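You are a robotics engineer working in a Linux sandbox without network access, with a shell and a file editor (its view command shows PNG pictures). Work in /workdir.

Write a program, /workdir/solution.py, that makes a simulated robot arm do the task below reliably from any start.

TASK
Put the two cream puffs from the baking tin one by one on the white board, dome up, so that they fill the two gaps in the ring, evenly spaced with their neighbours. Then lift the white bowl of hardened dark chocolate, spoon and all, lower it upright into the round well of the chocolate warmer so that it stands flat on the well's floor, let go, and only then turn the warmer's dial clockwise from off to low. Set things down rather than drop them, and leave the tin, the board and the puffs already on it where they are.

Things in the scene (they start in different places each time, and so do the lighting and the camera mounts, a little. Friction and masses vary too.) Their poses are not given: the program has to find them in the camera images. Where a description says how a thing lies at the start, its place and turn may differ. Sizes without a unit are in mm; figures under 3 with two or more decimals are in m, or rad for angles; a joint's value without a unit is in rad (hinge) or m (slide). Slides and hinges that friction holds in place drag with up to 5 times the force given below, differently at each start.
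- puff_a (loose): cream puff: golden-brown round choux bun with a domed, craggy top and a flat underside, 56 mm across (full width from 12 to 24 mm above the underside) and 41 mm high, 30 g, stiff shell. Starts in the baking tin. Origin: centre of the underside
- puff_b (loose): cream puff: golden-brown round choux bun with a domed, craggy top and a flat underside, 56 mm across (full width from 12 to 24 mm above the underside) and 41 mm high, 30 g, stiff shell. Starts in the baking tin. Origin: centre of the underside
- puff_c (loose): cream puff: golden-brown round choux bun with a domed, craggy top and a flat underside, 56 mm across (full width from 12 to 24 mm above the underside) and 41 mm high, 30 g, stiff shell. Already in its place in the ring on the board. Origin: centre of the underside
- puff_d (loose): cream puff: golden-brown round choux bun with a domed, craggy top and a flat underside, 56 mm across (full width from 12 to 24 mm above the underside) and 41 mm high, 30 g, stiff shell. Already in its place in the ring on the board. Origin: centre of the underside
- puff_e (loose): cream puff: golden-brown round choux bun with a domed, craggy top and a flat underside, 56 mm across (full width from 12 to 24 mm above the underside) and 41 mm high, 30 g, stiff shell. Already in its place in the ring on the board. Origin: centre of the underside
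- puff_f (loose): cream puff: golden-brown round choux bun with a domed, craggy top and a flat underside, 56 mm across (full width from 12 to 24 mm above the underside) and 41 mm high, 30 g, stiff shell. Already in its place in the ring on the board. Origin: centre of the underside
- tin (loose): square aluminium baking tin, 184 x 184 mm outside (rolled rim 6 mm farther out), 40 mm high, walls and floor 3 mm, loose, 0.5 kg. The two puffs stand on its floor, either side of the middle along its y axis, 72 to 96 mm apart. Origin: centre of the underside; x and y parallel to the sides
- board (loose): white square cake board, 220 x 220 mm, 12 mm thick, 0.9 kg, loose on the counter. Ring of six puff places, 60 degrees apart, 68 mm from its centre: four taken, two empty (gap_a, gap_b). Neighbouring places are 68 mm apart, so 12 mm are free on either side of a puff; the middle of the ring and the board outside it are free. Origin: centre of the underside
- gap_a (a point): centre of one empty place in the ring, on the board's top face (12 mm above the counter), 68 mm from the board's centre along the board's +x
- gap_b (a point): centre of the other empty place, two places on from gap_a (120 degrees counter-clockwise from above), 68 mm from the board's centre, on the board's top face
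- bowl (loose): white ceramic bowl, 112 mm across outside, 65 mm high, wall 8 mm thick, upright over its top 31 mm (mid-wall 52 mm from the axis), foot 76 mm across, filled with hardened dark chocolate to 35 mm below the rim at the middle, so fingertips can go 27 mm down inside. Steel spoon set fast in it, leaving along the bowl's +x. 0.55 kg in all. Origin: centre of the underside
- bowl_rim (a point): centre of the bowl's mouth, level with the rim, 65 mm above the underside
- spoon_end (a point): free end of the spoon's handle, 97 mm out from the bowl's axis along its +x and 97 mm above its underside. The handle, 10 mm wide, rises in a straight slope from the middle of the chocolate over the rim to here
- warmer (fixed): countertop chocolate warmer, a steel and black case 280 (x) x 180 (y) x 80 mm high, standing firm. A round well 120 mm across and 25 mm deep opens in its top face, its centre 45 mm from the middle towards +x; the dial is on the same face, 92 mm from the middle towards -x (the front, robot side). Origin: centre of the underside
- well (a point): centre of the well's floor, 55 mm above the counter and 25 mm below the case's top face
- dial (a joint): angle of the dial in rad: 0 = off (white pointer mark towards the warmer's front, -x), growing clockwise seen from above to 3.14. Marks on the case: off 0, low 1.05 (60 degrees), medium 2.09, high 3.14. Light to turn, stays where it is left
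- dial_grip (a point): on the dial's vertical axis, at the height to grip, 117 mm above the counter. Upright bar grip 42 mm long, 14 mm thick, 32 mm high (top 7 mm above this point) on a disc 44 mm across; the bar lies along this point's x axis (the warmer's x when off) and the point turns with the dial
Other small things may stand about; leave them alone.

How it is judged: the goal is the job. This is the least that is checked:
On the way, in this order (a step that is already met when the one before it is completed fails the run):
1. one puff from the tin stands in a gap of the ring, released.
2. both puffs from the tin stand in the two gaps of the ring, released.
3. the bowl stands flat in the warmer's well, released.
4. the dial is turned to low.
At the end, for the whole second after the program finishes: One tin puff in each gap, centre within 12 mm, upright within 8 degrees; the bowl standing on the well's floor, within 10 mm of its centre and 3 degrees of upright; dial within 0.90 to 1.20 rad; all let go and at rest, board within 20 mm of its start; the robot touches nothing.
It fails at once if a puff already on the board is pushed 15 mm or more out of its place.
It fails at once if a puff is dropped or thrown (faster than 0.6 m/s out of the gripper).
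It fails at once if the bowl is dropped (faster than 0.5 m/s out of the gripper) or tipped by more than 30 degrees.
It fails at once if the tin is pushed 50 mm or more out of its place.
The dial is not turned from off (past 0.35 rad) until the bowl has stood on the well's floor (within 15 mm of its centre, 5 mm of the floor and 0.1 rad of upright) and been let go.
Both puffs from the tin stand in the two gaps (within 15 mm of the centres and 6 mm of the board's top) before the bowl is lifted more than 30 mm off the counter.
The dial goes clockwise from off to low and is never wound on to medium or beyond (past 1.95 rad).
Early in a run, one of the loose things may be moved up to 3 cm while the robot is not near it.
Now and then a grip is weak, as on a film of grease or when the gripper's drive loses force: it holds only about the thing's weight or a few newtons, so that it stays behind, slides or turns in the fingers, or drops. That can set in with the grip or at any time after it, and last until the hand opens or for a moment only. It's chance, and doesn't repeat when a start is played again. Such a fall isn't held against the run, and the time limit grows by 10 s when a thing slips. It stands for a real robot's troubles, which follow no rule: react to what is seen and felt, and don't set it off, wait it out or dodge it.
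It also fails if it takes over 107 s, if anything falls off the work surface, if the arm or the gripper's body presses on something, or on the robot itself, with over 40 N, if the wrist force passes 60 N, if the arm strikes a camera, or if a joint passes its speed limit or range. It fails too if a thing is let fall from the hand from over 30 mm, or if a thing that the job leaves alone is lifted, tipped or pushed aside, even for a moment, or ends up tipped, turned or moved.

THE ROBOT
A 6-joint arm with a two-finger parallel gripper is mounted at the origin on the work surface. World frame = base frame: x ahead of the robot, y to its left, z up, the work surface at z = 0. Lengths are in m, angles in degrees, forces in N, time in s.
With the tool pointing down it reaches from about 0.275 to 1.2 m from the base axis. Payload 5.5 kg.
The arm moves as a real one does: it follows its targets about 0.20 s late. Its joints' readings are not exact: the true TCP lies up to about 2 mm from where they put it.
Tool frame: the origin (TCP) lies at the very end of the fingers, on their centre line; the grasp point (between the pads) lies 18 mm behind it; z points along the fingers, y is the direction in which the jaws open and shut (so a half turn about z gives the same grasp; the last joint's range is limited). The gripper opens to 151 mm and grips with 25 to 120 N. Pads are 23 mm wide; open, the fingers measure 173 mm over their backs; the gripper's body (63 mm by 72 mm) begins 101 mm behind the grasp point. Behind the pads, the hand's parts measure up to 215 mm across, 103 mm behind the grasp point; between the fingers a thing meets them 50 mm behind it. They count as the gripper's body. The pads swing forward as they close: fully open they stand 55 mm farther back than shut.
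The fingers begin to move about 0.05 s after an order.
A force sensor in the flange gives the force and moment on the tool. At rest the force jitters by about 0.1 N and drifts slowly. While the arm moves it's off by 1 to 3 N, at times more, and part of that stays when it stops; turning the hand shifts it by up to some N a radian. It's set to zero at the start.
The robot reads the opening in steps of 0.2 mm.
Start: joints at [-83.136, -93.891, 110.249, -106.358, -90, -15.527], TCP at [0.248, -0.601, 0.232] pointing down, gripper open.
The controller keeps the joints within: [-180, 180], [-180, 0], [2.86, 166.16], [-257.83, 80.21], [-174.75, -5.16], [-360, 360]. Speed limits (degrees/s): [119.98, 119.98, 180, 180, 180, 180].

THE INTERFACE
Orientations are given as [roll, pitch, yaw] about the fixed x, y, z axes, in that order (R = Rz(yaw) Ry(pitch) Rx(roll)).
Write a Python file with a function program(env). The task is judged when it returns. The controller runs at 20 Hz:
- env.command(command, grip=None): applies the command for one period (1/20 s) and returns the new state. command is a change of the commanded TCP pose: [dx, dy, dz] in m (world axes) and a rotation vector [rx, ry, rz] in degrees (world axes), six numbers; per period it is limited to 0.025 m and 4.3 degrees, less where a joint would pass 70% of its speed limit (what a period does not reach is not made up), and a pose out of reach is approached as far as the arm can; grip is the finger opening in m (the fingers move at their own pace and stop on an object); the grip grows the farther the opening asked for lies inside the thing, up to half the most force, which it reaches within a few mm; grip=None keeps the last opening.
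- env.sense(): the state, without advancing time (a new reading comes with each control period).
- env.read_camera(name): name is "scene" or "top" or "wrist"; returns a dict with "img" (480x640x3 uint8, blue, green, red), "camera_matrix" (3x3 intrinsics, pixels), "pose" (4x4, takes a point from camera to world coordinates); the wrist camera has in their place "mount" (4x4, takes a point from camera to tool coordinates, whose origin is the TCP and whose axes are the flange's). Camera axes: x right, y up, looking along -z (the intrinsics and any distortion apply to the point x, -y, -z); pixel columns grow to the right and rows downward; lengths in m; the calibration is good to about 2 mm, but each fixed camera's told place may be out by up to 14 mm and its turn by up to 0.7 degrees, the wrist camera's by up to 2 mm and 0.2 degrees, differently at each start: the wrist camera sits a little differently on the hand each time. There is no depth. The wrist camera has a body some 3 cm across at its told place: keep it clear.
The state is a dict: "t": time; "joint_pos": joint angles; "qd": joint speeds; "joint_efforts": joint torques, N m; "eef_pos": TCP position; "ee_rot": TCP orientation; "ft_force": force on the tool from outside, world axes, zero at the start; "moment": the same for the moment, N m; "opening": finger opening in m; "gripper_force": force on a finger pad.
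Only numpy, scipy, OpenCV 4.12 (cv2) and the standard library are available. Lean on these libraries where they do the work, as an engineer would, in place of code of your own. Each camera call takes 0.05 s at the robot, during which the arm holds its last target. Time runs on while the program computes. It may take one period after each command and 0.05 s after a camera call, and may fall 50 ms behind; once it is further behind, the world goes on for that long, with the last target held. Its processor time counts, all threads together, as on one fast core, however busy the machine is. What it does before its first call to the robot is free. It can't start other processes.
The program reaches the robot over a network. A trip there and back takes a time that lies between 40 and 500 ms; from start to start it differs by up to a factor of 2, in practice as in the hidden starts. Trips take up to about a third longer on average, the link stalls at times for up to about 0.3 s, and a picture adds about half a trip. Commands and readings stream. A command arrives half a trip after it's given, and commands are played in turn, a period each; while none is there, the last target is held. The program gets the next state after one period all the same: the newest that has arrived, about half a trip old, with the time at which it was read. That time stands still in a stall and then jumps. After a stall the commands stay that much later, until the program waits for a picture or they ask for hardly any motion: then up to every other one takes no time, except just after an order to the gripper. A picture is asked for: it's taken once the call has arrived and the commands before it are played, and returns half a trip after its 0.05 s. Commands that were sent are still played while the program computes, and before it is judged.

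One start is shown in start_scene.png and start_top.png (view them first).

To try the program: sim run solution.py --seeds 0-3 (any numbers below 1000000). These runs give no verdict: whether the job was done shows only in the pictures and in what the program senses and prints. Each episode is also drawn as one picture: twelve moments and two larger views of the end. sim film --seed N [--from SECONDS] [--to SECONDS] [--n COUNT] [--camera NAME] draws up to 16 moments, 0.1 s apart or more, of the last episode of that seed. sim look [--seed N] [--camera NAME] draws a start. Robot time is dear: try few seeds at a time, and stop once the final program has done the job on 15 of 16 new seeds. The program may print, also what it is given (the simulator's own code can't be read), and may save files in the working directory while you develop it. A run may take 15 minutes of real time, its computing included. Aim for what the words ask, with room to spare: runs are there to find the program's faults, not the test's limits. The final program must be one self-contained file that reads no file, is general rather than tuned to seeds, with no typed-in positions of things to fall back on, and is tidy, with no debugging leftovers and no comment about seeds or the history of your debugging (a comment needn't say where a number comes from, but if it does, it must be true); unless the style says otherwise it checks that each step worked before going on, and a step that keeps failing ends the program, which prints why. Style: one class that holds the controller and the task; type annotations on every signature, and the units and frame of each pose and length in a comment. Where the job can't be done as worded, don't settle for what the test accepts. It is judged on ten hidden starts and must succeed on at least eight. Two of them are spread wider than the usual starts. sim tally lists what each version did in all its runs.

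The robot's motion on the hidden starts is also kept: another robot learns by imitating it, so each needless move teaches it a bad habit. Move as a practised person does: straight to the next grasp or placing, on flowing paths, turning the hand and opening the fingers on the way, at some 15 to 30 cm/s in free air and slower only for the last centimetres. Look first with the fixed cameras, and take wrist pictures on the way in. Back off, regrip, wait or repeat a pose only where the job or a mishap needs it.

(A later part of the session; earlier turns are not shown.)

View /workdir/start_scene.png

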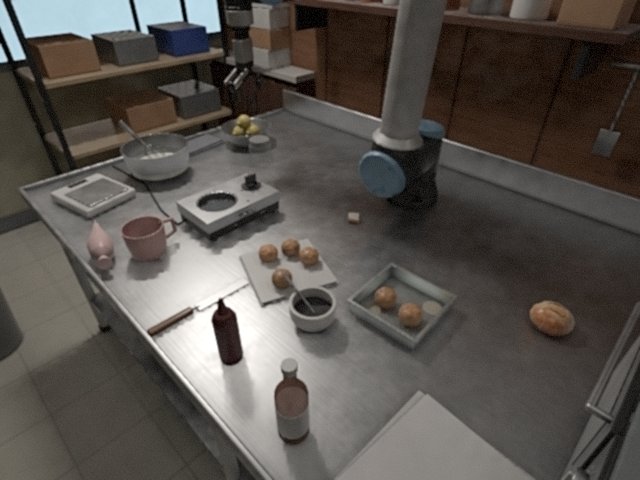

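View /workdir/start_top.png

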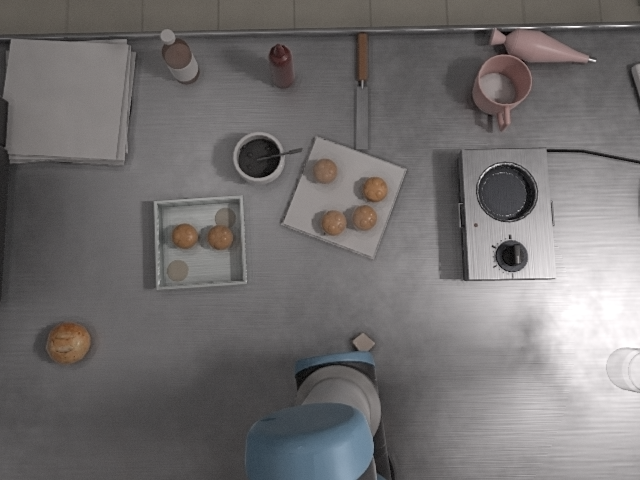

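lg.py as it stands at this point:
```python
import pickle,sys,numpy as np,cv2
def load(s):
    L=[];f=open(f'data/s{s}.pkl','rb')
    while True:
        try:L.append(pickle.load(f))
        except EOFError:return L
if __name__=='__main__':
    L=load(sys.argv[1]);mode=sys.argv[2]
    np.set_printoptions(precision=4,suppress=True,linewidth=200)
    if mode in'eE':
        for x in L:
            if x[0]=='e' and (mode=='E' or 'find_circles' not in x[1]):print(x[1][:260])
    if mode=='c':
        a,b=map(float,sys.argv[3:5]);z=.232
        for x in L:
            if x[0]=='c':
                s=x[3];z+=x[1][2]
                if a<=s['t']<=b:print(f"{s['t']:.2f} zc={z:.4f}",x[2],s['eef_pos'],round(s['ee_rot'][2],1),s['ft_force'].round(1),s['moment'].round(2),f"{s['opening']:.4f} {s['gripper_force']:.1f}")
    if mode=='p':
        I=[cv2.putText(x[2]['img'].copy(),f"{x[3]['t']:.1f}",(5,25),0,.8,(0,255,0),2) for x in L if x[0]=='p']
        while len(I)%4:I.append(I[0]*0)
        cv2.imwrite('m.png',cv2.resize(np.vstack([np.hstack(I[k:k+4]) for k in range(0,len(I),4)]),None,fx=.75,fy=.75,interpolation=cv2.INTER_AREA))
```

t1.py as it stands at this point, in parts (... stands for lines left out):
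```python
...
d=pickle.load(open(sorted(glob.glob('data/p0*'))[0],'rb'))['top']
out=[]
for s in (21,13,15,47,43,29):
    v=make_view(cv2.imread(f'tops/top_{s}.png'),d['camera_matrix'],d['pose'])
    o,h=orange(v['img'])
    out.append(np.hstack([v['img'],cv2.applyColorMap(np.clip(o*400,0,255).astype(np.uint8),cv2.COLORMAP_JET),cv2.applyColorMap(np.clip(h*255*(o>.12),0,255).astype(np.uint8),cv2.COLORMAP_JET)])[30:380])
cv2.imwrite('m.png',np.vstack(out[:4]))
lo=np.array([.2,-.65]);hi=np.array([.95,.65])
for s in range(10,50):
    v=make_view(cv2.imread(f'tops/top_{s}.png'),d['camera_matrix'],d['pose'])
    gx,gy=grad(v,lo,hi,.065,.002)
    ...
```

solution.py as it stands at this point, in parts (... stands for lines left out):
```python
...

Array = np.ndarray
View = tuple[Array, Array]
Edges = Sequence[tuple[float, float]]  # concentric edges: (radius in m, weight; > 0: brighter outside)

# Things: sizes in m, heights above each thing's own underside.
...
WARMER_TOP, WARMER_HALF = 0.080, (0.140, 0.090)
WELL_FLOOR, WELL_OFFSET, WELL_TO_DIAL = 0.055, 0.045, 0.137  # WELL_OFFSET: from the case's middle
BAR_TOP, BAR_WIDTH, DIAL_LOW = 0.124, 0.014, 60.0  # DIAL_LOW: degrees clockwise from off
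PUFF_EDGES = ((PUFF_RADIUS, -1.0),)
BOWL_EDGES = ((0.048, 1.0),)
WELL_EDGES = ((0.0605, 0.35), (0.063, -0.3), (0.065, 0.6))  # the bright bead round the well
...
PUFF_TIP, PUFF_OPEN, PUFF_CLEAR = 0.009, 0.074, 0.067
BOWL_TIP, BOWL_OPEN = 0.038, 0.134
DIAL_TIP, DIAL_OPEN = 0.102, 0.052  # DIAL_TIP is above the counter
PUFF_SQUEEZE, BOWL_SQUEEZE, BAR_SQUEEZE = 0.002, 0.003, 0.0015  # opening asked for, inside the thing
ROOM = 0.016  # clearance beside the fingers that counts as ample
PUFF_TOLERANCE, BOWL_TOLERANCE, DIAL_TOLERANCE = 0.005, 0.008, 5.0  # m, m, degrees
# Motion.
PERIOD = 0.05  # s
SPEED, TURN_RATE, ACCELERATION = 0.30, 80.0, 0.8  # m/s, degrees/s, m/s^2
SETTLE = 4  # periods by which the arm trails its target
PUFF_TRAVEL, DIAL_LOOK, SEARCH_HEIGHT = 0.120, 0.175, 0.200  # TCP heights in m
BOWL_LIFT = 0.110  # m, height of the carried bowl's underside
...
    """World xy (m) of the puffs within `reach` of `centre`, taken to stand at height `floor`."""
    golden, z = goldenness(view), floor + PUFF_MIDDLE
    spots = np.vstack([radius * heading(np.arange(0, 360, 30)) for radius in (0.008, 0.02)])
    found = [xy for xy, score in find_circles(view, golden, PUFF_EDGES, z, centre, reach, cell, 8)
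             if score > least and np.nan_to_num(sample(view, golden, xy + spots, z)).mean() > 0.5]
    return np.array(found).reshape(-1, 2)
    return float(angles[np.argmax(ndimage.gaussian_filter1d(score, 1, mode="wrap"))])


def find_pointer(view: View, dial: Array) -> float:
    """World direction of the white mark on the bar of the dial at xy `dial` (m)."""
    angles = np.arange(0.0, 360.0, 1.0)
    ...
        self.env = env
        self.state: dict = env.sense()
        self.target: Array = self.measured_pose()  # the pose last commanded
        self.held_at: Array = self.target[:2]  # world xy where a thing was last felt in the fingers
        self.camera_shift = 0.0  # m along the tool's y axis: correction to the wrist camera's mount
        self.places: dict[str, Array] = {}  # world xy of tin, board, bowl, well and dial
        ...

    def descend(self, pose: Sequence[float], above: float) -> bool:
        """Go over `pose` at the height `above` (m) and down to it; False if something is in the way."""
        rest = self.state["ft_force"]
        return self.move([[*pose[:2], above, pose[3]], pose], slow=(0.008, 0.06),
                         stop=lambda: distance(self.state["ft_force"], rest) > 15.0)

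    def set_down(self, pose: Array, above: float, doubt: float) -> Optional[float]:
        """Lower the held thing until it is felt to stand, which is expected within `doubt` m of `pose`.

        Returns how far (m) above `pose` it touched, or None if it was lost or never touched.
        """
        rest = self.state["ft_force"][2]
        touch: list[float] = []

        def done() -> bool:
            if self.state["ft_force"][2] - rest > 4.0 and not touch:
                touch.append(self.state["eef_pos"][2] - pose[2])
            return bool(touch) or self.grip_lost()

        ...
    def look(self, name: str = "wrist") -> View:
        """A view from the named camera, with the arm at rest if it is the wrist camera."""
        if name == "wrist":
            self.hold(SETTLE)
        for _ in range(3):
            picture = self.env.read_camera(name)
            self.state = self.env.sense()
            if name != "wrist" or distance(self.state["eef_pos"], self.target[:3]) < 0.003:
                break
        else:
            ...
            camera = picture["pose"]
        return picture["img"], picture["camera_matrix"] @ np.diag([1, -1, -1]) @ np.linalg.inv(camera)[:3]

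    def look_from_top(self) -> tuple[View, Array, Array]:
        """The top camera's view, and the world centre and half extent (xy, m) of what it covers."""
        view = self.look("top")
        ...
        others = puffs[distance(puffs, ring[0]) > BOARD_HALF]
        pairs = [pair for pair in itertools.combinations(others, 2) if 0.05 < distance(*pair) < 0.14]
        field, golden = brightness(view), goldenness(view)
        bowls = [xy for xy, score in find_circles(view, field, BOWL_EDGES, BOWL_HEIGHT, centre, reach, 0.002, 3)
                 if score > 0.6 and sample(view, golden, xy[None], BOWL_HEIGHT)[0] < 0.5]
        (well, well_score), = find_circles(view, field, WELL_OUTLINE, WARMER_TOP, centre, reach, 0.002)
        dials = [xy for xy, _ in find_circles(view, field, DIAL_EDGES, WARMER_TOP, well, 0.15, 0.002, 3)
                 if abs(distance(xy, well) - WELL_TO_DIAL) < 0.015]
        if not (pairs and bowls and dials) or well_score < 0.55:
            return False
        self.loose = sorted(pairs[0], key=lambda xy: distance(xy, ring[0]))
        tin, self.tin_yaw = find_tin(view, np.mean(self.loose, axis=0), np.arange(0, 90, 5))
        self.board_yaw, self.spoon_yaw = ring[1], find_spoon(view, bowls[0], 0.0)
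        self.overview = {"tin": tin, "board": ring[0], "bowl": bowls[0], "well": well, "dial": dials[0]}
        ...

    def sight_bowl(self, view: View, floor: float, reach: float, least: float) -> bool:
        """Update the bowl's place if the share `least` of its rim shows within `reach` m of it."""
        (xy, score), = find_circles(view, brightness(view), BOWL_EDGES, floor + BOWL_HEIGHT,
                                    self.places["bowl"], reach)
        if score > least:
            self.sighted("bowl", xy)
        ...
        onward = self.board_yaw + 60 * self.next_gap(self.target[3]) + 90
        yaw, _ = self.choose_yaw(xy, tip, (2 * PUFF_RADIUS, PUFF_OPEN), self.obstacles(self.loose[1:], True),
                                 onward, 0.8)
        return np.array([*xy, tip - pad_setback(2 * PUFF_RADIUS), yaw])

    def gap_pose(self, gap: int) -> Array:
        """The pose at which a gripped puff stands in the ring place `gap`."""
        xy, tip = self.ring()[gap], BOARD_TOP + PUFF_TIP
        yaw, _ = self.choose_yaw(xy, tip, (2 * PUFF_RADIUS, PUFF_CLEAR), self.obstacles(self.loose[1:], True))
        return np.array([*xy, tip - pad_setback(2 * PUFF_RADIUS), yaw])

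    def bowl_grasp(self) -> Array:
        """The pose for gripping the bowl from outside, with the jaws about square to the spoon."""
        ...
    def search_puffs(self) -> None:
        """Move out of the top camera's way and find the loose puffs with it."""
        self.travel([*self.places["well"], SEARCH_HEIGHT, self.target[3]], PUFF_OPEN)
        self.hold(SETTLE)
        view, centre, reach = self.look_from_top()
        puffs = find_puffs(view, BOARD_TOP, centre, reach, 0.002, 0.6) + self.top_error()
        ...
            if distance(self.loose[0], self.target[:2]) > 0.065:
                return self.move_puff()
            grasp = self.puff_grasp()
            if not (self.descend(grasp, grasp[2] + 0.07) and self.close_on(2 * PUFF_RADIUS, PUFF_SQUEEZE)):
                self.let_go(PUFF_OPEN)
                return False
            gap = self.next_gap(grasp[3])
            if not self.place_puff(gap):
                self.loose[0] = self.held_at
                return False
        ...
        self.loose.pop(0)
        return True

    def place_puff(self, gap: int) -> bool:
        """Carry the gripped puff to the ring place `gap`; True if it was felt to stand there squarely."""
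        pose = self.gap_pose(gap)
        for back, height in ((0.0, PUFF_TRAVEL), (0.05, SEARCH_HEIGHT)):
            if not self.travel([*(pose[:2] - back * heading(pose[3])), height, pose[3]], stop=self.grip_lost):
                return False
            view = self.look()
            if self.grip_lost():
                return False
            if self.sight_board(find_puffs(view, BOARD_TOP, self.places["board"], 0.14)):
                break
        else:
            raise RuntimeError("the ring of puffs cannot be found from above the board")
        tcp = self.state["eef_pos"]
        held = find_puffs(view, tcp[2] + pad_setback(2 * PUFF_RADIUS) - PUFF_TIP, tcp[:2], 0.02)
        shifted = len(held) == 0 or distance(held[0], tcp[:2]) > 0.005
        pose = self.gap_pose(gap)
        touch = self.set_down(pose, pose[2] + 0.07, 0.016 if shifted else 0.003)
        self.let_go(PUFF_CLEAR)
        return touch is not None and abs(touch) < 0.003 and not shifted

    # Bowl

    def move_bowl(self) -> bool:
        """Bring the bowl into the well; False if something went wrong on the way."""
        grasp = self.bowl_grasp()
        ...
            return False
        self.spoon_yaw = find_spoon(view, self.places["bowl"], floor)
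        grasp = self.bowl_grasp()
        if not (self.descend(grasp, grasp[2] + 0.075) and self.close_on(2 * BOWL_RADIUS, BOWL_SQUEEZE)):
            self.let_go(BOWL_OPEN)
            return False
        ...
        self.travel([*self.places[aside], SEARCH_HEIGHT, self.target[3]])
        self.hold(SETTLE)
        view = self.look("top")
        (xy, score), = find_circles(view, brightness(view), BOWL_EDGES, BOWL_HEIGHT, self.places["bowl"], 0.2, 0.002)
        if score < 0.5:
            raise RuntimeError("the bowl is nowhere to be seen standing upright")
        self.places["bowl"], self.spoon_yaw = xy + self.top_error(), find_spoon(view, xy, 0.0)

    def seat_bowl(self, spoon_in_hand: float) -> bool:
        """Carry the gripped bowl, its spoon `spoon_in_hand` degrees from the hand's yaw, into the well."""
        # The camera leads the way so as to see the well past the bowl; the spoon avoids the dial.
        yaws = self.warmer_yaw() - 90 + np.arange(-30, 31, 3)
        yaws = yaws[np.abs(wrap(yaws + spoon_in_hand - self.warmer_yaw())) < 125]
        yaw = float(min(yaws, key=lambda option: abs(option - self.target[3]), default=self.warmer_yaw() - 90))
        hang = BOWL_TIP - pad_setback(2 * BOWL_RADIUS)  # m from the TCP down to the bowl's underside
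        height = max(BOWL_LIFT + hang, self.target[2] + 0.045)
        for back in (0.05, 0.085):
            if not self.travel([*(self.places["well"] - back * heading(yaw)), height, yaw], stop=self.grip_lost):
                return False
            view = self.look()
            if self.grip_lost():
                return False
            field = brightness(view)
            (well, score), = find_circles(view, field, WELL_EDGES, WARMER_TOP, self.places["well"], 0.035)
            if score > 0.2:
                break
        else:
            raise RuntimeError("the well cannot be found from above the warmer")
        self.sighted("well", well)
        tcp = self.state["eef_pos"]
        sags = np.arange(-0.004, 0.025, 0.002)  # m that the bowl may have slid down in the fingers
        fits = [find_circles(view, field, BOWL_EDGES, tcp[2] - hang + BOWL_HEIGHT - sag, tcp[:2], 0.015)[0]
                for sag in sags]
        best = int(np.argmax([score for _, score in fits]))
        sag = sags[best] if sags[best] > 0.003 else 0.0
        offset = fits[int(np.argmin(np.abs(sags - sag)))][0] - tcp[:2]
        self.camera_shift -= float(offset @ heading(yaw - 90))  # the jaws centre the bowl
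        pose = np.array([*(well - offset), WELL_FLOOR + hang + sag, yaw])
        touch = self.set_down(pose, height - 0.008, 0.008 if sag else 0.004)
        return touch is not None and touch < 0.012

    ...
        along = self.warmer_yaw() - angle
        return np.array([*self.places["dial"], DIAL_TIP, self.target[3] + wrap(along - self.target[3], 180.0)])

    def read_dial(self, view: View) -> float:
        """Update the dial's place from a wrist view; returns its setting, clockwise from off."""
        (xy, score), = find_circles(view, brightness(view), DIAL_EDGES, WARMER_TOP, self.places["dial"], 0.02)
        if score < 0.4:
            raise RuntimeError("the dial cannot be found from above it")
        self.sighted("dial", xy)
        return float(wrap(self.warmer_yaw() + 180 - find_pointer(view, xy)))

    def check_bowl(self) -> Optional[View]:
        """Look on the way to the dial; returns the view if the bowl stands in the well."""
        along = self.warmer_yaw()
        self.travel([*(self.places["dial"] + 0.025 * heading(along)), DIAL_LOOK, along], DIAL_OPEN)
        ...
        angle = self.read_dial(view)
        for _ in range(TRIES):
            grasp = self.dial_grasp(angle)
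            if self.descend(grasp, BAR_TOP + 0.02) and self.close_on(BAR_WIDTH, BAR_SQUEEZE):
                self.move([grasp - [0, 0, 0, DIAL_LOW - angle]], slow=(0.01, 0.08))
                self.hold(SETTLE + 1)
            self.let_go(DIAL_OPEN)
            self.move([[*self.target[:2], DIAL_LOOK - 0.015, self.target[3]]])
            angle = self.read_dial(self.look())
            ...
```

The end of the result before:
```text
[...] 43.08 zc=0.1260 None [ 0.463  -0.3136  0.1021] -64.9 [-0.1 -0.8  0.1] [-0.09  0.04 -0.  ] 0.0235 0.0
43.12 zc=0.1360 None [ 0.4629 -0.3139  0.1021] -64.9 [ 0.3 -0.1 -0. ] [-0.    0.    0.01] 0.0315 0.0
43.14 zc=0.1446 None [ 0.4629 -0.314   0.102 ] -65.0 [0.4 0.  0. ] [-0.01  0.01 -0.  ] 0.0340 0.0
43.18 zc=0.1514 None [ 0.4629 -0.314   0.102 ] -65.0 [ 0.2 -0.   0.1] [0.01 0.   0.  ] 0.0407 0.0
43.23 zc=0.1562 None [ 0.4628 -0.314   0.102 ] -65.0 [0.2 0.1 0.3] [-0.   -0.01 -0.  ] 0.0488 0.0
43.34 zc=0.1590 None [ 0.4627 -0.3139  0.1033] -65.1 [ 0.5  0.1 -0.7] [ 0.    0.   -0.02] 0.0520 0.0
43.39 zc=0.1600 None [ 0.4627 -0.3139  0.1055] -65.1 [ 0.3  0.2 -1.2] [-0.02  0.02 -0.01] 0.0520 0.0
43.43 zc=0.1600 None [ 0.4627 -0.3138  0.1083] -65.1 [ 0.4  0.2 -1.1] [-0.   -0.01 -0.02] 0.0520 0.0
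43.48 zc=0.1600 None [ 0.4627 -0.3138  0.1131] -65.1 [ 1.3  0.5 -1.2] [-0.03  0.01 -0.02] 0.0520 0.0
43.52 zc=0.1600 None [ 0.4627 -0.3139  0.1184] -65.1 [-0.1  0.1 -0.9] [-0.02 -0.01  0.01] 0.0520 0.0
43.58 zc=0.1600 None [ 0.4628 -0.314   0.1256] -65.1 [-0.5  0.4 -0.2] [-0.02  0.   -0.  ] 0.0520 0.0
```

```bash
cd /workdir; cat > off.py <<'E'
from solution import *
from lg import load
np.set_printoptions(precision=4,suppress=True,linewidth=200)
def views(s,shift=0):
    o=[]
    for x in load(s):
        if x[0]=='p' and x[1]=='wrist':
            st=x[3];T=np.eye(4);T[:3,:3]=Rotation.from_euler('xyz',st['ee_rot'],degrees=True).as_matrix();T[:3,3]=st['eef_pos']+shift*T[:3,1]
            o.append(((x[2]['img'],x[2]['camera_matrix']@np.diag([1,-1,-1])@np.linalg.inv(T@x[2]['mount'])[:3]),st))
    return o
def flat(v,c,z,R=.06,cell=.0002,yaw=0):
    M=np.eye(3);M[:2,0]=heading(yaw-90)*cell;M[:2,1]=-heading(yaw)*cell;M[:2,2]=c-M[:2,:2]@[R/cell,R/cell]
    return cv2.warpPerspective(v[0],plane_to_pixels(v,z)@M,(int(2*R/cell),)*2,flags=cv2.INTER_CUBIC|cv2.WARP_INVERSE_MAP)
E
cat > t4.py <<'E'
from off import *
V=views(21);out=[]
for v,st in V[-2:]:
    (xy,sc),=find_circles(v,brightness(v),DIAL_EDGES,.08,np.array([.463,-.313]),.02);print(xy,sc,st['eef_pos'],st['ee_rot'])
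    for z in(.08,.124):
        f=flat(v,xy,z,yaw=st['ee_rot'][2]);cv2.circle(f,(300,300),170,(0,255,0),1);cv2.line(f,(300,0),(300,600),(0,0,255),1);cv2.line(f,(0,300),(600,300),(0,0,255),1);out.append(f)
v,st=V[-3]
f=flat(v,st['eef_pos'][:2],st['eef_pos'][2]-.0163+.065,R=.075,cell=.00025,yaw=st['ee_rot'][2])
for r in(48,56):cv2.circle(f,(300,300),r*4,(0,255,0),1)
out.append(f)
v,st=V[-2]
f=flat(v,st['eef_pos'][:2],st['eef_pos'][2]+.0043,yaw=st['ee_rot'][2])
for x in(170,300,430):cv2.line(f,(x,0),(x,600),(0,0,255),1)
cv2.line(f,(0,242),(600,242),(0,0,255),1)
out.append(f)
cv2.imwrite('m.png',np.vstack([np.hstack(out[:3]),np.hstack(out[3:])]))
E
python3 t4.py
```

View /workdir/m.png

```text
[ 0.4629 -0.3164] 0.7249287962913513 [ 0.4859 -0.3198  0.175 ] [179.9995  -0.0002  -3.6118]
[ 0.4613 -0.3128] 0.7389308214187622 [ 0.4629 -0.3141  0.1594] [-179.9973   -0.0133  -65.0651]
```

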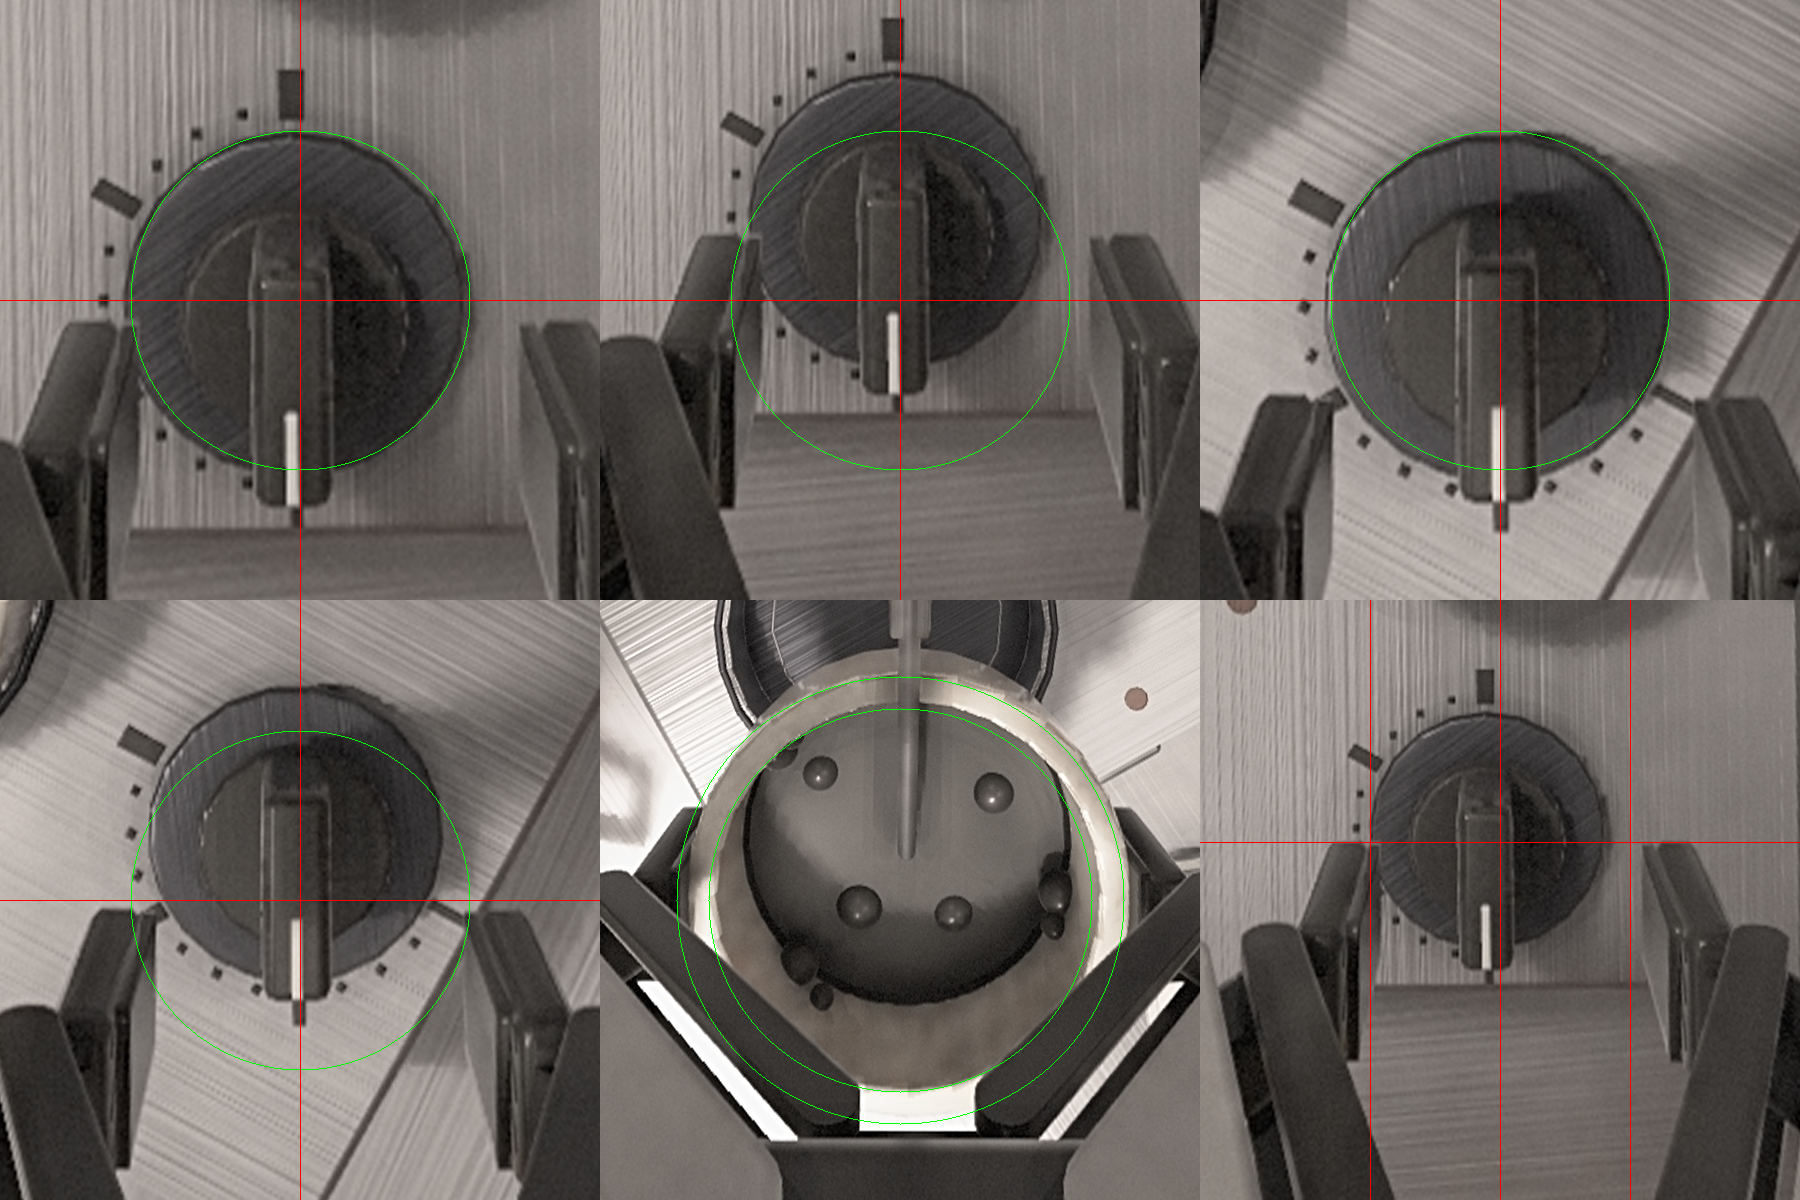

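```bash
cd /workdir; cat > ed.py <<'E'
import re
class Ed:
    def __init__(s): s.t=open('solution.py').read()
    def rep(s,a,b,n=1):
        assert s.t.count(a)>=1,a
        assert n==0 or s.t.count(a)==n,(a,s.t.count(a))
        s.t=s.t.replace(a,b)
    def fn(s,name,new):
        m=re.search(r'^( *)def '+name+r'\(',s.t,re.M); ind=m.group(1)
        e=re.compile(r'\n\n+(?= {0,%d}\S)'%len(ind)).search(s.t,m.start())
        s.t=s.t[:m.start()]+new.strip('\n')+s.t[e.start():]
    def save(s): open('solution.py','w').write(s.t)
E
python3 - <<'E'
from ed import Ed
e=Ed()
e.rep('''Edges = Sequence[tuple[float, float]]  # concentric edges: (radius in m, weight; > 0: brighter outside)''','''# Circular edges about one upright axis: {height in m: [(radius in m, weight)]}; a positive weight
# stands for an edge that is brighter outside.
Edges = dict[float, list[tuple[float, float]]]''')
a=e.t.index("PUFF_EDGES =");b=e.t.index("\n# Hand.")
e.t=e.t[:a]+'''MARK_MIDDLE, MARK_LENGTH = 0.0108, 0.016  # the white mark on the bar, out from the dial's axis
PUFF_EDGES = {PUFF_MIDDLE: [(PUFF_RADIUS, -1.0)]}
BOWL_EDGES = {BOWL_HEIGHT: [(0.0477, 0.6)], 0.038: [(0.0477, 0.6)]}  # inside of the rim; chocolate
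WELL_EDGES = {WARMER_TOP: [(0.0605, 0.35), (0.063, -0.3), (0.065, 0.6)]}  # the bead round the well
WELL_OUTLINE = {WARMER_TOP: [(0.063, 1.0)]}  # the same from afar, where the bead is not resolved
DIAL_EDGES = {WARMER_TOP: [(0.034, 1.0)]}  # the dark plate under the dial
'''+e.t[b:]
e.fn('find_circles','''
def find_circles(view: View, field: Array, edges: Edges, floor: float, centre: Array,
                 reach: float | Array, cell: float = 0.001, count: int = 1) -> list[tuple[Array, float]]:
    """The best places within `reach` of `centre` for a round thing standing at height `floor` (world, m).

    Each comes as (xy in m, score), the score being about the share of its edges that was seen.
    """
    half = int(max(radius for circles in edges.values() for radius, _ in circles) / cell) + 3
    offsets = np.dstack(np.mgrid[-half:half + 1, -half:half + 1][::-1])
    spans = np.linalg.norm(offsets, axis=2, keepdims=True) + 1e-9
    scores = 0
    for height, circles in edges.items():
        slope = edge_map(view, field, floor + height, centre, reach + half * cell, cell)
        bands = [(np.exp(-0.5 * ((spans - radius / cell) / 0.8) ** 2), weight) for radius, weight in circles]
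        template = sum(band * weight / band.sum() for band, weight in bands) * offsets / spans
        scores = scores + cv2.matchTemplate(slope, template.astype(np.float32), cv2.TM_CCORR)
    found = []
    for _ in range(count):
        _, best, _, (col, row) = cv2.minMaxLoc(scores)
        top, left = max(row - 2, 0), max(col - 2, 0)
        peak = np.maximum(scores[top:row + 3, left:col + 3] - 0.7 * best, 1e-9)
        index = np.array(ndimage.center_of_mass(peak))[::-1] + [left, top]
        found.append((centre - reach + index * cell, best))
        cv2.circle(scores, (col, row), half, 0, -1)
    return found
''')
e.fn('edge_map','''
def flatten(view: View, field: Array, z: float, centre: Array, reach: float | Array, cell: float) -> Array:
    """`field` on the plane at height `z`, in cells of `cell` from `centre` - `reach` on (world, m)."""
    origin = centre - reach
    size = (np.ones(2) * 2 * reach / cell).astype(int) + 1
    grid = np.array([[cell, 0, origin[0]], [0, cell, origin[1]], [0, 0, 1]])
    return cv2.warpPerspective(field, plane_to_pixels(view, z) @ grid, tuple(size.tolist()),
                               flags=cv2.INTER_LINEAR | cv2.WARP_INVERSE_MAP, borderValue=np.nan)


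def edge_map(view: View, field: Array, z: float, centre: Array, reach: float | Array, cell: float) -> Array:
    """Like `flatten`, but each cell holds the xy direction of the edge there, of length up to 1."""
    flat = cv2.GaussianBlur(flatten(view, field, z, centre, reach, cell), (5, 5), 0.8)
    slope = np.nan_to_num(np.dstack([cv2.Sobel(flat, -1, 1, 0), cv2.Sobel(flat, -1, 0, 1)]) / 8)
    return slope / np.sqrt((slope ** 2).sum(axis=2, keepdims=True) + 0.04 ** 2)
''')
e.rep("find_circles(view, golden, PUFF_EDGES, z,","find_circles(view, golden, PUFF_EDGES, floor,")
e.fn('find_tin','''
def find_tin(view: View, centre: Array, yaws: Array, cell: float = 0.002) -> tuple[Array, float]:
    """World xy (m) and yaw of the tin's rim, near `centre` and turned by one of `yaws`."""
    reach, half = 0.06, int(np.sqrt(2) * TIN_OUTSIDE / cell)
    gx, gy = cv2.split(edge_map(view, brightness(view), TIN_HEIGHT, centre, reach + half * cell, cell))
    lines = np.dstack([gx * gx - gy * gy, 2 * gx * gy])  # doubled angle: dark or bright, an edge counts
    offsets = np.dstack(np.mgrid[-half:half + 1, -half:half + 1][::-1]) * cell
    results = []
    for yaw in yaws:
        u, v = np.abs(turned(offsets, -yaw)).astype(np.float32).transpose(2, 0, 1)
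        rim = sum(np.maximum(1 - np.abs(np.maximum(u, v) - edge) / (1.5 * cell), 0)
                  for edge in (TIN_INSIDE, TIN_OUTSIDE))
        template = ((rim * np.sign(u - v))[..., None] * heading(2 * yaw)).astype(np.float32)
        _, score, _, index = cv2.minMaxLoc(cv2.matchTemplate(lines, template, cv2.TM_CCORR))
        results.append((score, centre - reach + np.array(index) * cell, float(yaw)))
    return max(results, key=lambda result: result[0])[1:]
''')
e.fn('find_pointer','''
def find_pointer(view: View, near: Array) -> Optional[tuple[Array, float]]:
    """World xy (m) of the dial's axis and world direction of its white mark, with the axis `near`."""
    reach, cell = 0.026, 0.0003
    flat = np.nan_to_num(flatten(view, brightness(view), BAR_TOP, near, reach, cell))
    thin = cv2.morphologyEx(flat, cv2.MORPH_TOPHAT, cv2.getStructuringElement(cv2.MORPH_ELLIPSE, (15, 15)))
    marks = []
    for level in (0.9, 0.7, 0.5, 0.35, 0.25):
        for blob in cv2.findContours(np.uint8(thin > level), cv2.RETR_EXTERNAL, cv2.CHAIN_APPROX_NONE)[0]:
            middle, sides, _ = cv2.minAreaRect(blob)
            if abs(max(sides) * cell - MARK_LENGTH) < 0.003 and 0.001 < min(sides) * cell < 0.004:
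                middle = near - reach + np.array(middle) * cell
                along = cv2.fitLine(blob, cv2.DIST_L2, 0, 0.01, 0.01)[:2, 0]
                along = along * np.sign(along @ (middle - near))
                marks.append((middle - MARK_MIDDLE * along, bearing(along)))
    return next((mark for mark in marks if distance(mark[0], near) < 0.005), None)
''')
e.rep("        self.held_at: Array","        self.hang = 0.0  # m from the TCP down to the underside of the thing in the fingers\n        self.held_at: Array")
e.fn('arrived','''
    def push(self, rest: Array) -> Array:
        """The force on the tool (world, N) beyond the reading `rest`."""
        return self.state["ft_force"] - rest
''')
e.fn('close_on','''
    def close_on(self, width: float, squeeze: float, floor: float) -> bool:
        """Grip a thing `width` m wide that stands at height `floor` (m); tells whether it is felt.

        The opening asked for lies `squeeze` m inside the thing, which sets the force.
        """
        self.hold(SETTLE)
        self.hold(30, width - squeeze,
                  lambda: self.state["gripper_force"] > 4.0 and self.state["opening"] < width)
        self.hang = self.state["eef_pos"][2] - floor
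        return not self.grip_lost() and abs(self.state["opening"] - width) < 0.006
''')
e.rep('stop=lambda: distance(self.state["ft_force"], rest) > 15.0)','stop=lambda: np.linalg.norm(self.push(rest)) > 15.0)')
e.fn('set_down','''
    def set_down(self, pose: Array, above: float, doubt: float, spare: float) -> Optional[float]:
        """Go over `pose` at the height `above` (m) and lower the held thing until it is felt to stand.

        That is expected between `doubt` m above `pose` and `spare` m below it. Returns how far (m)
        above `pose` it touched, or None if it was lost or never touched.
        """
        rest = self.state["ft_force"]
        touches: list[float] = []

        def ended() -> bool:
            height = self.state["eef_pos"][2] - pose[2]
            if self.push(rest)[2] > (3.5 if height < doubt else 10.0):
                touches.append(height)
            return bool(touches) or self.grip_lost()

        self.move([[*pose[:2], above, pose[3]], pose - [0, 0, 0.0005, 0]], slow=(doubt, 0.025), stop=ended)
        while not ended():
            self.hold(20, until=lambda: ended() or self.state["eef_pos"][2] < self.target[2] + 0.0001)
            if ended() or self.target[2] < pose[2] - spare:
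                break
            self.move([self.target - [0, 0, 0.0013, 0]])
        return touches[0] if touches else None
''')
e.rep("            self.hold(SETTLE)\n        for _ in range(3):","            self.hold(SETTLE + 3)\n        for _ in range(3):")
e.rep('self.target[:3]) < 0.003:','self.target[:3]) < 0.0012:')
e.rep("    def look_from_top(",'''    def centre_on_jaws(self, view: View, held: Array) -> View:
        """Correct the wrist camera, and its `view`, so that a thing seen at world xy `held` (m), which
        the jaws hold, lies midway between them."""
        across = heading(self.target[3] - 90)
        error = float(np.clip((held - self.state["eef_pos"][:2]) @ across, -0.004, 0.004))
        self.camera_shift -= error
        shift = np.eye(4)
        shift[:2, 3] = error * across
        return view[0], view[1] @ shift

    def look_from_top(''')
e.rep("BOWL_EDGES, BOWL_HEIGHT, centre","BOWL_EDGES, 0.0, centre")
e.rep("WELL_OUTLINE, WARMER_TOP,","WELL_OUTLINE, 0.0,")
e.rep("DIAL_EDGES, WARMER_TOP,","DIAL_EDGES, 0.0,",0)
e.rep("BOWL_EDGES, floor + BOWL_HEIGHT,\n                                    self","BOWL_EDGES, floor, self")
e.rep('BOWL_EDGES, BOWL_HEIGHT, self.places','BOWL_EDGES, 0.0, self.places')
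e.rep("np.arange(0, 90, 5))","np.arange(0, 90, 4), 0.003)")
e.rep("return np.array([*xy, tip - pad_setback(2 * PUFF_RADIUS), yaw])\n\n    def bowl_grasp","return np.array([*xy, BOARD_TOP + self.hang, yaw])\n\n    def bowl_grasp")
e.rep("self.close_on(2 * PUFF_RADIUS, PUFF_SQUEEZE))","self.close_on(2 * PUFF_RADIUS, PUFF_SQUEEZE, self.floor_at(grasp[:2])))")
e.rep("self.close_on(2 * BOWL_RADIUS, BOWL_SQUEEZE))","self.close_on(2 * BOWL_RADIUS, BOWL_SQUEEZE, floor))")
e.rep("= 0.002, 0.003, 0.0015  #","= 0.0014, 0.0023, 0.001  #")
e.fn('place_puff','''
    def place_puff(self, gap: int) -> bool:
        """Carry the gripped puff to the ring place `gap`; True if it was felt to stand there squarely."""
        pose = self.gap_pose(gap)
        for back, height in ((0.0, PUFF_TRAVEL), (0.05, SEARCH_HEIGHT)):
            if not self.travel([*(pose[:2] - back * heading(pose[3])), height, pose[3]], stop=self.grip_lost):
                return False
            view = self.look()
            if self.grip_lost():
                return False
            tcp = self.state["eef_pos"]
            held = find_puffs(view, tcp[2] - self.hang, tcp[:2], 0.02)
            shifted = len(held) == 0 or distance(held[0], tcp[:2]) > 0.006
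            if not shifted:
                view = self.centre_on_jaws(view, held[0])
            if self.sight_board(find_puffs(view, BOARD_TOP, self.places["board"], 0.14)):
                break
        else:
            raise RuntimeError("the ring of puffs cannot be found from above the board")
        pose = self.gap_pose(gap)
        touch = self.set_down(pose, pose[2] + 0.07, 0.016 if shifted else 0.004, 0.004)
        self.let_go(PUFF_CLEAR)
        return touch is not None and abs(touch) < 0.003 and not shifted
''')
e.fn('seat_bowl','''
    def seat_bowl(self, spoon_in_hand: float) -> bool:
        """Carry the gripped bowl, its spoon `spoon_in_hand` degrees from the hand's yaw, into the well."""
        # The camera leads the way so as to see the well past the bowl; the spoon avoids the dial.
        yaws = self.warmer_yaw() - 90 + np.arange(-30, 31, 3)
        yaws = yaws[np.abs(wrap(yaws + spoon_in_hand - self.warmer_yaw())) < 125]
        yaw = float(min(yaws, key=lambda option: abs(option - self.target[3]), default=self.warmer_yaw() - 90))
        height = max(BOWL_LIFT + self.hang, self.target[2] + 0.045)
        for back in (0.05, 0.085, 0.065):
            if not self.travel([*(self.places["well"] - back * heading(yaw)), height, yaw], stop=self.grip_lost):
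                return False
            view = self.look()
            if self.grip_lost():
                return False
            tcp, field = self.state["eef_pos"], brightness(view)
            fits = {sag: find_circles(view, field, BOWL_EDGES, tcp[2] - self.hang - sag, tcp[:2], 0.015)[0]
                    for sag in np.arange(0.0, 0.025, 0.002)}  # sag: m slid down in the fingers
            sag = max(fits, key=lambda option: fits[option][1])
            sag = sag if sag > 0.005 else 0.0
            view = self.centre_on_jaws(view, fits[sag][0])
            (well, score), = find_circles(view, field, WELL_EDGES, 0.0, self.places["well"], 0.035)
            if score < 0.2:
                continue
            self.sighted("well", well)
            ahead = (fits[sag][0] - tcp[:2]) @ heading(yaw)  # m by which the bowl leads the TCP
            pose = np.array([*(well - ahead * heading(yaw)), WELL_FLOOR + self.hang + sag, yaw])
            touch = self.set_down(pose, height - 0.008, 0.007, sag + 0.006)
            if touch is None or touch < 0.012:
                return touch is not None
        raise RuntimeError("the bowl does not find its way into the well")
''')
e.fn('read_dial','''
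    def read_dial(self, view: View) -> float:
        """Update the dial's place from a wrist view; returns its setting, clockwise from off."""
        (plate, _), = find_circles(view, brightness(view), DIAL_EDGES, 0.0, self.places["dial"], 0.025)
        pointer = find_pointer(view, plate)
        if pointer is None:
            raise RuntimeError("the dial's pointer cannot be found from above it")
        self.sighted("dial", pointer[0])
        return float(wrap(self.warmer_yaw() + 180 - pointer[1]))
''')
e.rep('''            if self.descend(grasp, BAR_TOP + 0.02) and self.close_on(BAR_WIDTH, BAR_SQUEEZE):
                self.move([grasp - [0, 0, 0, DIAL_LOW - angle]], slow=(0.01, 0.08))
                self.hold(SETTLE + 1)
''','''            rest = self.state["ft_force"]
            if self.descend(grasp, BAR_TOP + 0.02) and self.close_on(BAR_WIDTH, BAR_SQUEEZE, WARMER_TOP):
                give = np.clip(self.push(rest)[:2] / STIFFNESS, -0.002, 0.002)  # yield to a side push
                self.move([grasp + [*give, 0, angle - DIAL_LOW]], slow=(0.01, 0.08),
                          stop=lambda: np.linalg.norm(self.push(rest)) > 40.0)
                self.hold(SETTLE + 1)
''')
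e.rep("SETTLE = 4 ","STIFFNESS = 12000.0  # N/m, of the arm and fingers against a side push\nSETTLE = 4 ")
e.save()
E
cat > t4.py <<'E'
from off import *
import time
cv2.setNumThreads(1)
V=views(21)
for v,st in V[-2:]:
    (xy,sc),=find_circles(v,brightness(v),DIAL_EDGES,0,np.array([.463,-.313]),.02);print(xy,sc,find_pointer(v,xy),st['ee_rot'])
v,st=V[-3];t=time.time()
for sag in np.arange(-.006,.026,.002): print(round(sag,3),find_circles(v,brightness(v),BOWL_EDGES,st['eef_pos'][2]-.0163-sag,st['eef_pos'][:2],.015))
print(time.time()-t)
for i,z in((-4,0),(-2,.055),(-1,.055)):v,st=V[i];print(find_circles(v,brightness(v),BOWL_EDGES,z,np.array([.69,.17] if z==0 else [.6,-.32]),.04))
for i in(0,2):t=time.time();print(find_tin(V[i][0],np.array([.51,.3]),85+np.arange(-12,13,3)),time.time()-t)
import pickle,glob
d=pickle.load(open(sorted(glob.glob('data/p0*'))[0],'rb'))['top']
for s in range(10,50):
    class Env:
        def sense(_):return dict(eef_pos=np.zeros(3),ee_rot=np.zeros(3))
        def read_camera(_,n):return {**d,'img':cv2.imread(f'tops/top_{s}.png')}
    T=PuffsAndChocolate(Env());t=time.time();ok=T.survey();t=time.time()-t
    v,c,r=T.look_from_top()
    print(s,ok,round(t,2),[round(x[1],2) for x in find_circles(v,brightness(v),BOWL_EDGES,0,c,r,.002,2)],turned(np.array(T.loose)-T.places['tin'],-wrap(T.tin_yaw,90)).ravel())
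E
python3 t4.py
```

```text
[ 0.4629 -0.3164] 0.7249287962913513 (array([ 0.4631, -0.3149]), 177.06634056416286) [179.9995  -0.0002  -3.6118]
[ 0.4613 -0.3128] 0.7389308214187622 (array([ 0.4616, -0.3113]), 115.2925555549611) [-179.9973   -0.0133  -65.0651]
-0.006 [(array([ 0.6209, -0.2808]), 0.511452317237854)]
-0.004 [(array([ 0.6212, -0.2802]), 0.5642988681793213)]
-0.002 [(array([ 0.6214, -0.2797]), 0.5922365188598633)]
0.0 [(array([ 0.6218, -0.2791]), 0.5953262448310852)]
0.002 [(array([ 0.6223, -0.2785]), 0.56989586353302)]
0.004 [(array([ 0.6233, -0.2777]), 0.4999026656150818)]
0.006 [(array([ 0.6267, -0.2758]), 0.43053337931632996)]
0.008 [(array([ 0.6278, -0.2743]), 0.43530741333961487)]
0.01 [(array([ 0.6287, -0.2734]), 0.4345613420009613)]
0.012 [(array([ 0.6292, -0.2725]), 0.4133422374725342)]
0.014 [(array([ 0.63  , -0.2717]), 0.377994567155838)]
0.016 [(array([ 0.631 , -0.2709]), 0.3154999315738678)]
0.018 [(array([ 0.6228, -0.2647]), 0.26371845602989197)]
0.02 [(array([ 0.635 , -0.2701]), 0.2343090921640396)]
0.022 [(array([ 0.6359, -0.27  ]), 0.22009238600730896)]
0.024 [(array([ 0.636 , -0.2701]), 0.2192206084728241)]
0.14585232734680176
[(array([0.7012, 0.1663]), 0.8795580863952637)]
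[(array([ 0.5932, -0.3238]), 0.5795240998268127)]
[(array([ 0.5936, -0.3227]), 0.67351233959198)]
(array([0.506, 0.298]), 88.0) 0.04088139533996582
(array([0.504, 0.282]), 88.0) 0.0389714241027832
10 True 0.35 [1.05, 0.58] [ 0.0024 -0.047   0.0096  0.041 ]
11 True 0.35 [0.93, 0.48] [ 0.0054 -0.0471 -0.0172  0.045 ]
12 True 0.33 [1.0, 0.64] [-0.0162 -0.0461 -0.0076  0.0436]
13 True 0.34 [1.08, 0.8] [ 0.0075 -0.0378  0.0148  0.0502]
14 True 0.34 [1.01, 0.62] [-0.0011 -0.0506 -0.0045  0.0384]
15 True 0.33 [0.95, 0.53] [ 0.0013 -0.0464 -0.0002  0.0404]
16 True 0.33 [0.94, 0.47] [ 0.0116 -0.0426  0.0123  0.0434]
17 True 0.33 [1.06, 0.78] [ 0.0011 -0.0409 -0.0145  0.041 ]
18 True 0.33 [0.92, 0.48] [-0.0106 -0.0382  0.0036  0.0431]
19 True 0.33 [0.93, 0.52] [-0.0133 -0.0434  0.0073  0.0432]
20 True 0.33 [1.12, 0.46] [ 0.0084 -0.0479 -0.0105  0.0422]
21 True 0.34 [0.99, 0.49] [-0.006  -0.0285  0.0113  0.0467]
22 True 0.32 [1.08, 0.56] [-0.0174 -0.0395  0.0174  0.0395]
23 True 0.33 [0.97, 0.59] [ 0.019  -0.0396  0.0112  0.0346]
24 True 0.3 [1.08, 0.75] [-0.0041 -0.0443 -0.0028  0.0492]
25 True 0.33 [0.92, 0.55] [-0.0108 -0.0425  0.005   0.0441]
26 True 0.31 [1.02, 0.42] [-0.0036 -0.0472 -0.0082  0.0451]
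27 True 0.35 [0.98, 0.57] [ 0.0136 -0.0408 -0.0106  0.0539]
28 True 0.32 [1.0, 0.62] [-0.0117 -0.0439 -0.0189  0.0443]
29 True 0.32 [1.08, 0.57] [-0.0012 -0.0432  0.0173  0.0376]
30 True 0.34 [1.03, 0.62] [-0.0115 -0.0483 -0.0184  0.0457]
31 True 0.32 [1.04, 0.53] [ 0.0068 -0.0433  0.02    0.0445]
32 True 0.32 [1.06, 0.81] [-0.0153 -0.0395 -0.0207  0.0383]
33 True 0.31 [1.09, 0.52] [-0.0018 -0.0264 -0.0205  0.052 ]
34 True 0.33 [0.96, 0.64] [-0.0002 -0.0482  0.0027  0.0401]
35 True 0.33 [1.06, 0.48] [ 0.0156 -0.0435  0.0089  0.0401]
36 True 0.35 [1.09, 0.53] [ 0.0167 -0.0394 -0.0087  0.0425]
37 True 0.32 [1.01, 0.8] [-0.0082 -0.0466  0.0027  0.0444]
38 True 0.33 [1.06, 0.56] [-0.0064 -0.0399  0.0124  0.0339]
39 True 0.34 [1.08, 0.57] [ 0.0188 -0.0441 -0.0129  0.0447]
40 True 0.34 [1.03, 0.79] [ 0.0142 -0.047   0.0206  0.036 ]
41 True 0.35 [1.0, 0.54] [ 0.0099 -0.0314  0.0105  0.0488]
42 True 0.34 [0.99, 0.49] [ 0.0097 -0.0405 -0.0173  0.0443]
43 True 0.34 [1.1, 0.54] [ 0.0089 -0.0486 -0.003   0.0478]
44 True 0.34 [1.09, 0.54] [ 0.0209 -0.0392  0.0094  0.043 ]
45 True 0.32 [1.06, 0.54] [ 0.0149 -0.0417  0.0151  0.0477]
46 True 0.3 [1.06, 0.49] [ 0.0142 -0.0478  0.0109  0.0384]
47 True 0.34 [1.04, 0.55] [ 0.0058 -0.0299 -0.0152  0.0494]
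48 True 0.33 [1.02, 0.61] [-0.0199 -0.0403  0.0105  0.0498]
49 True 0.31 [1.02, 0.55] [ 0.0149 -0.0424 -0.0213  0.0368]
```

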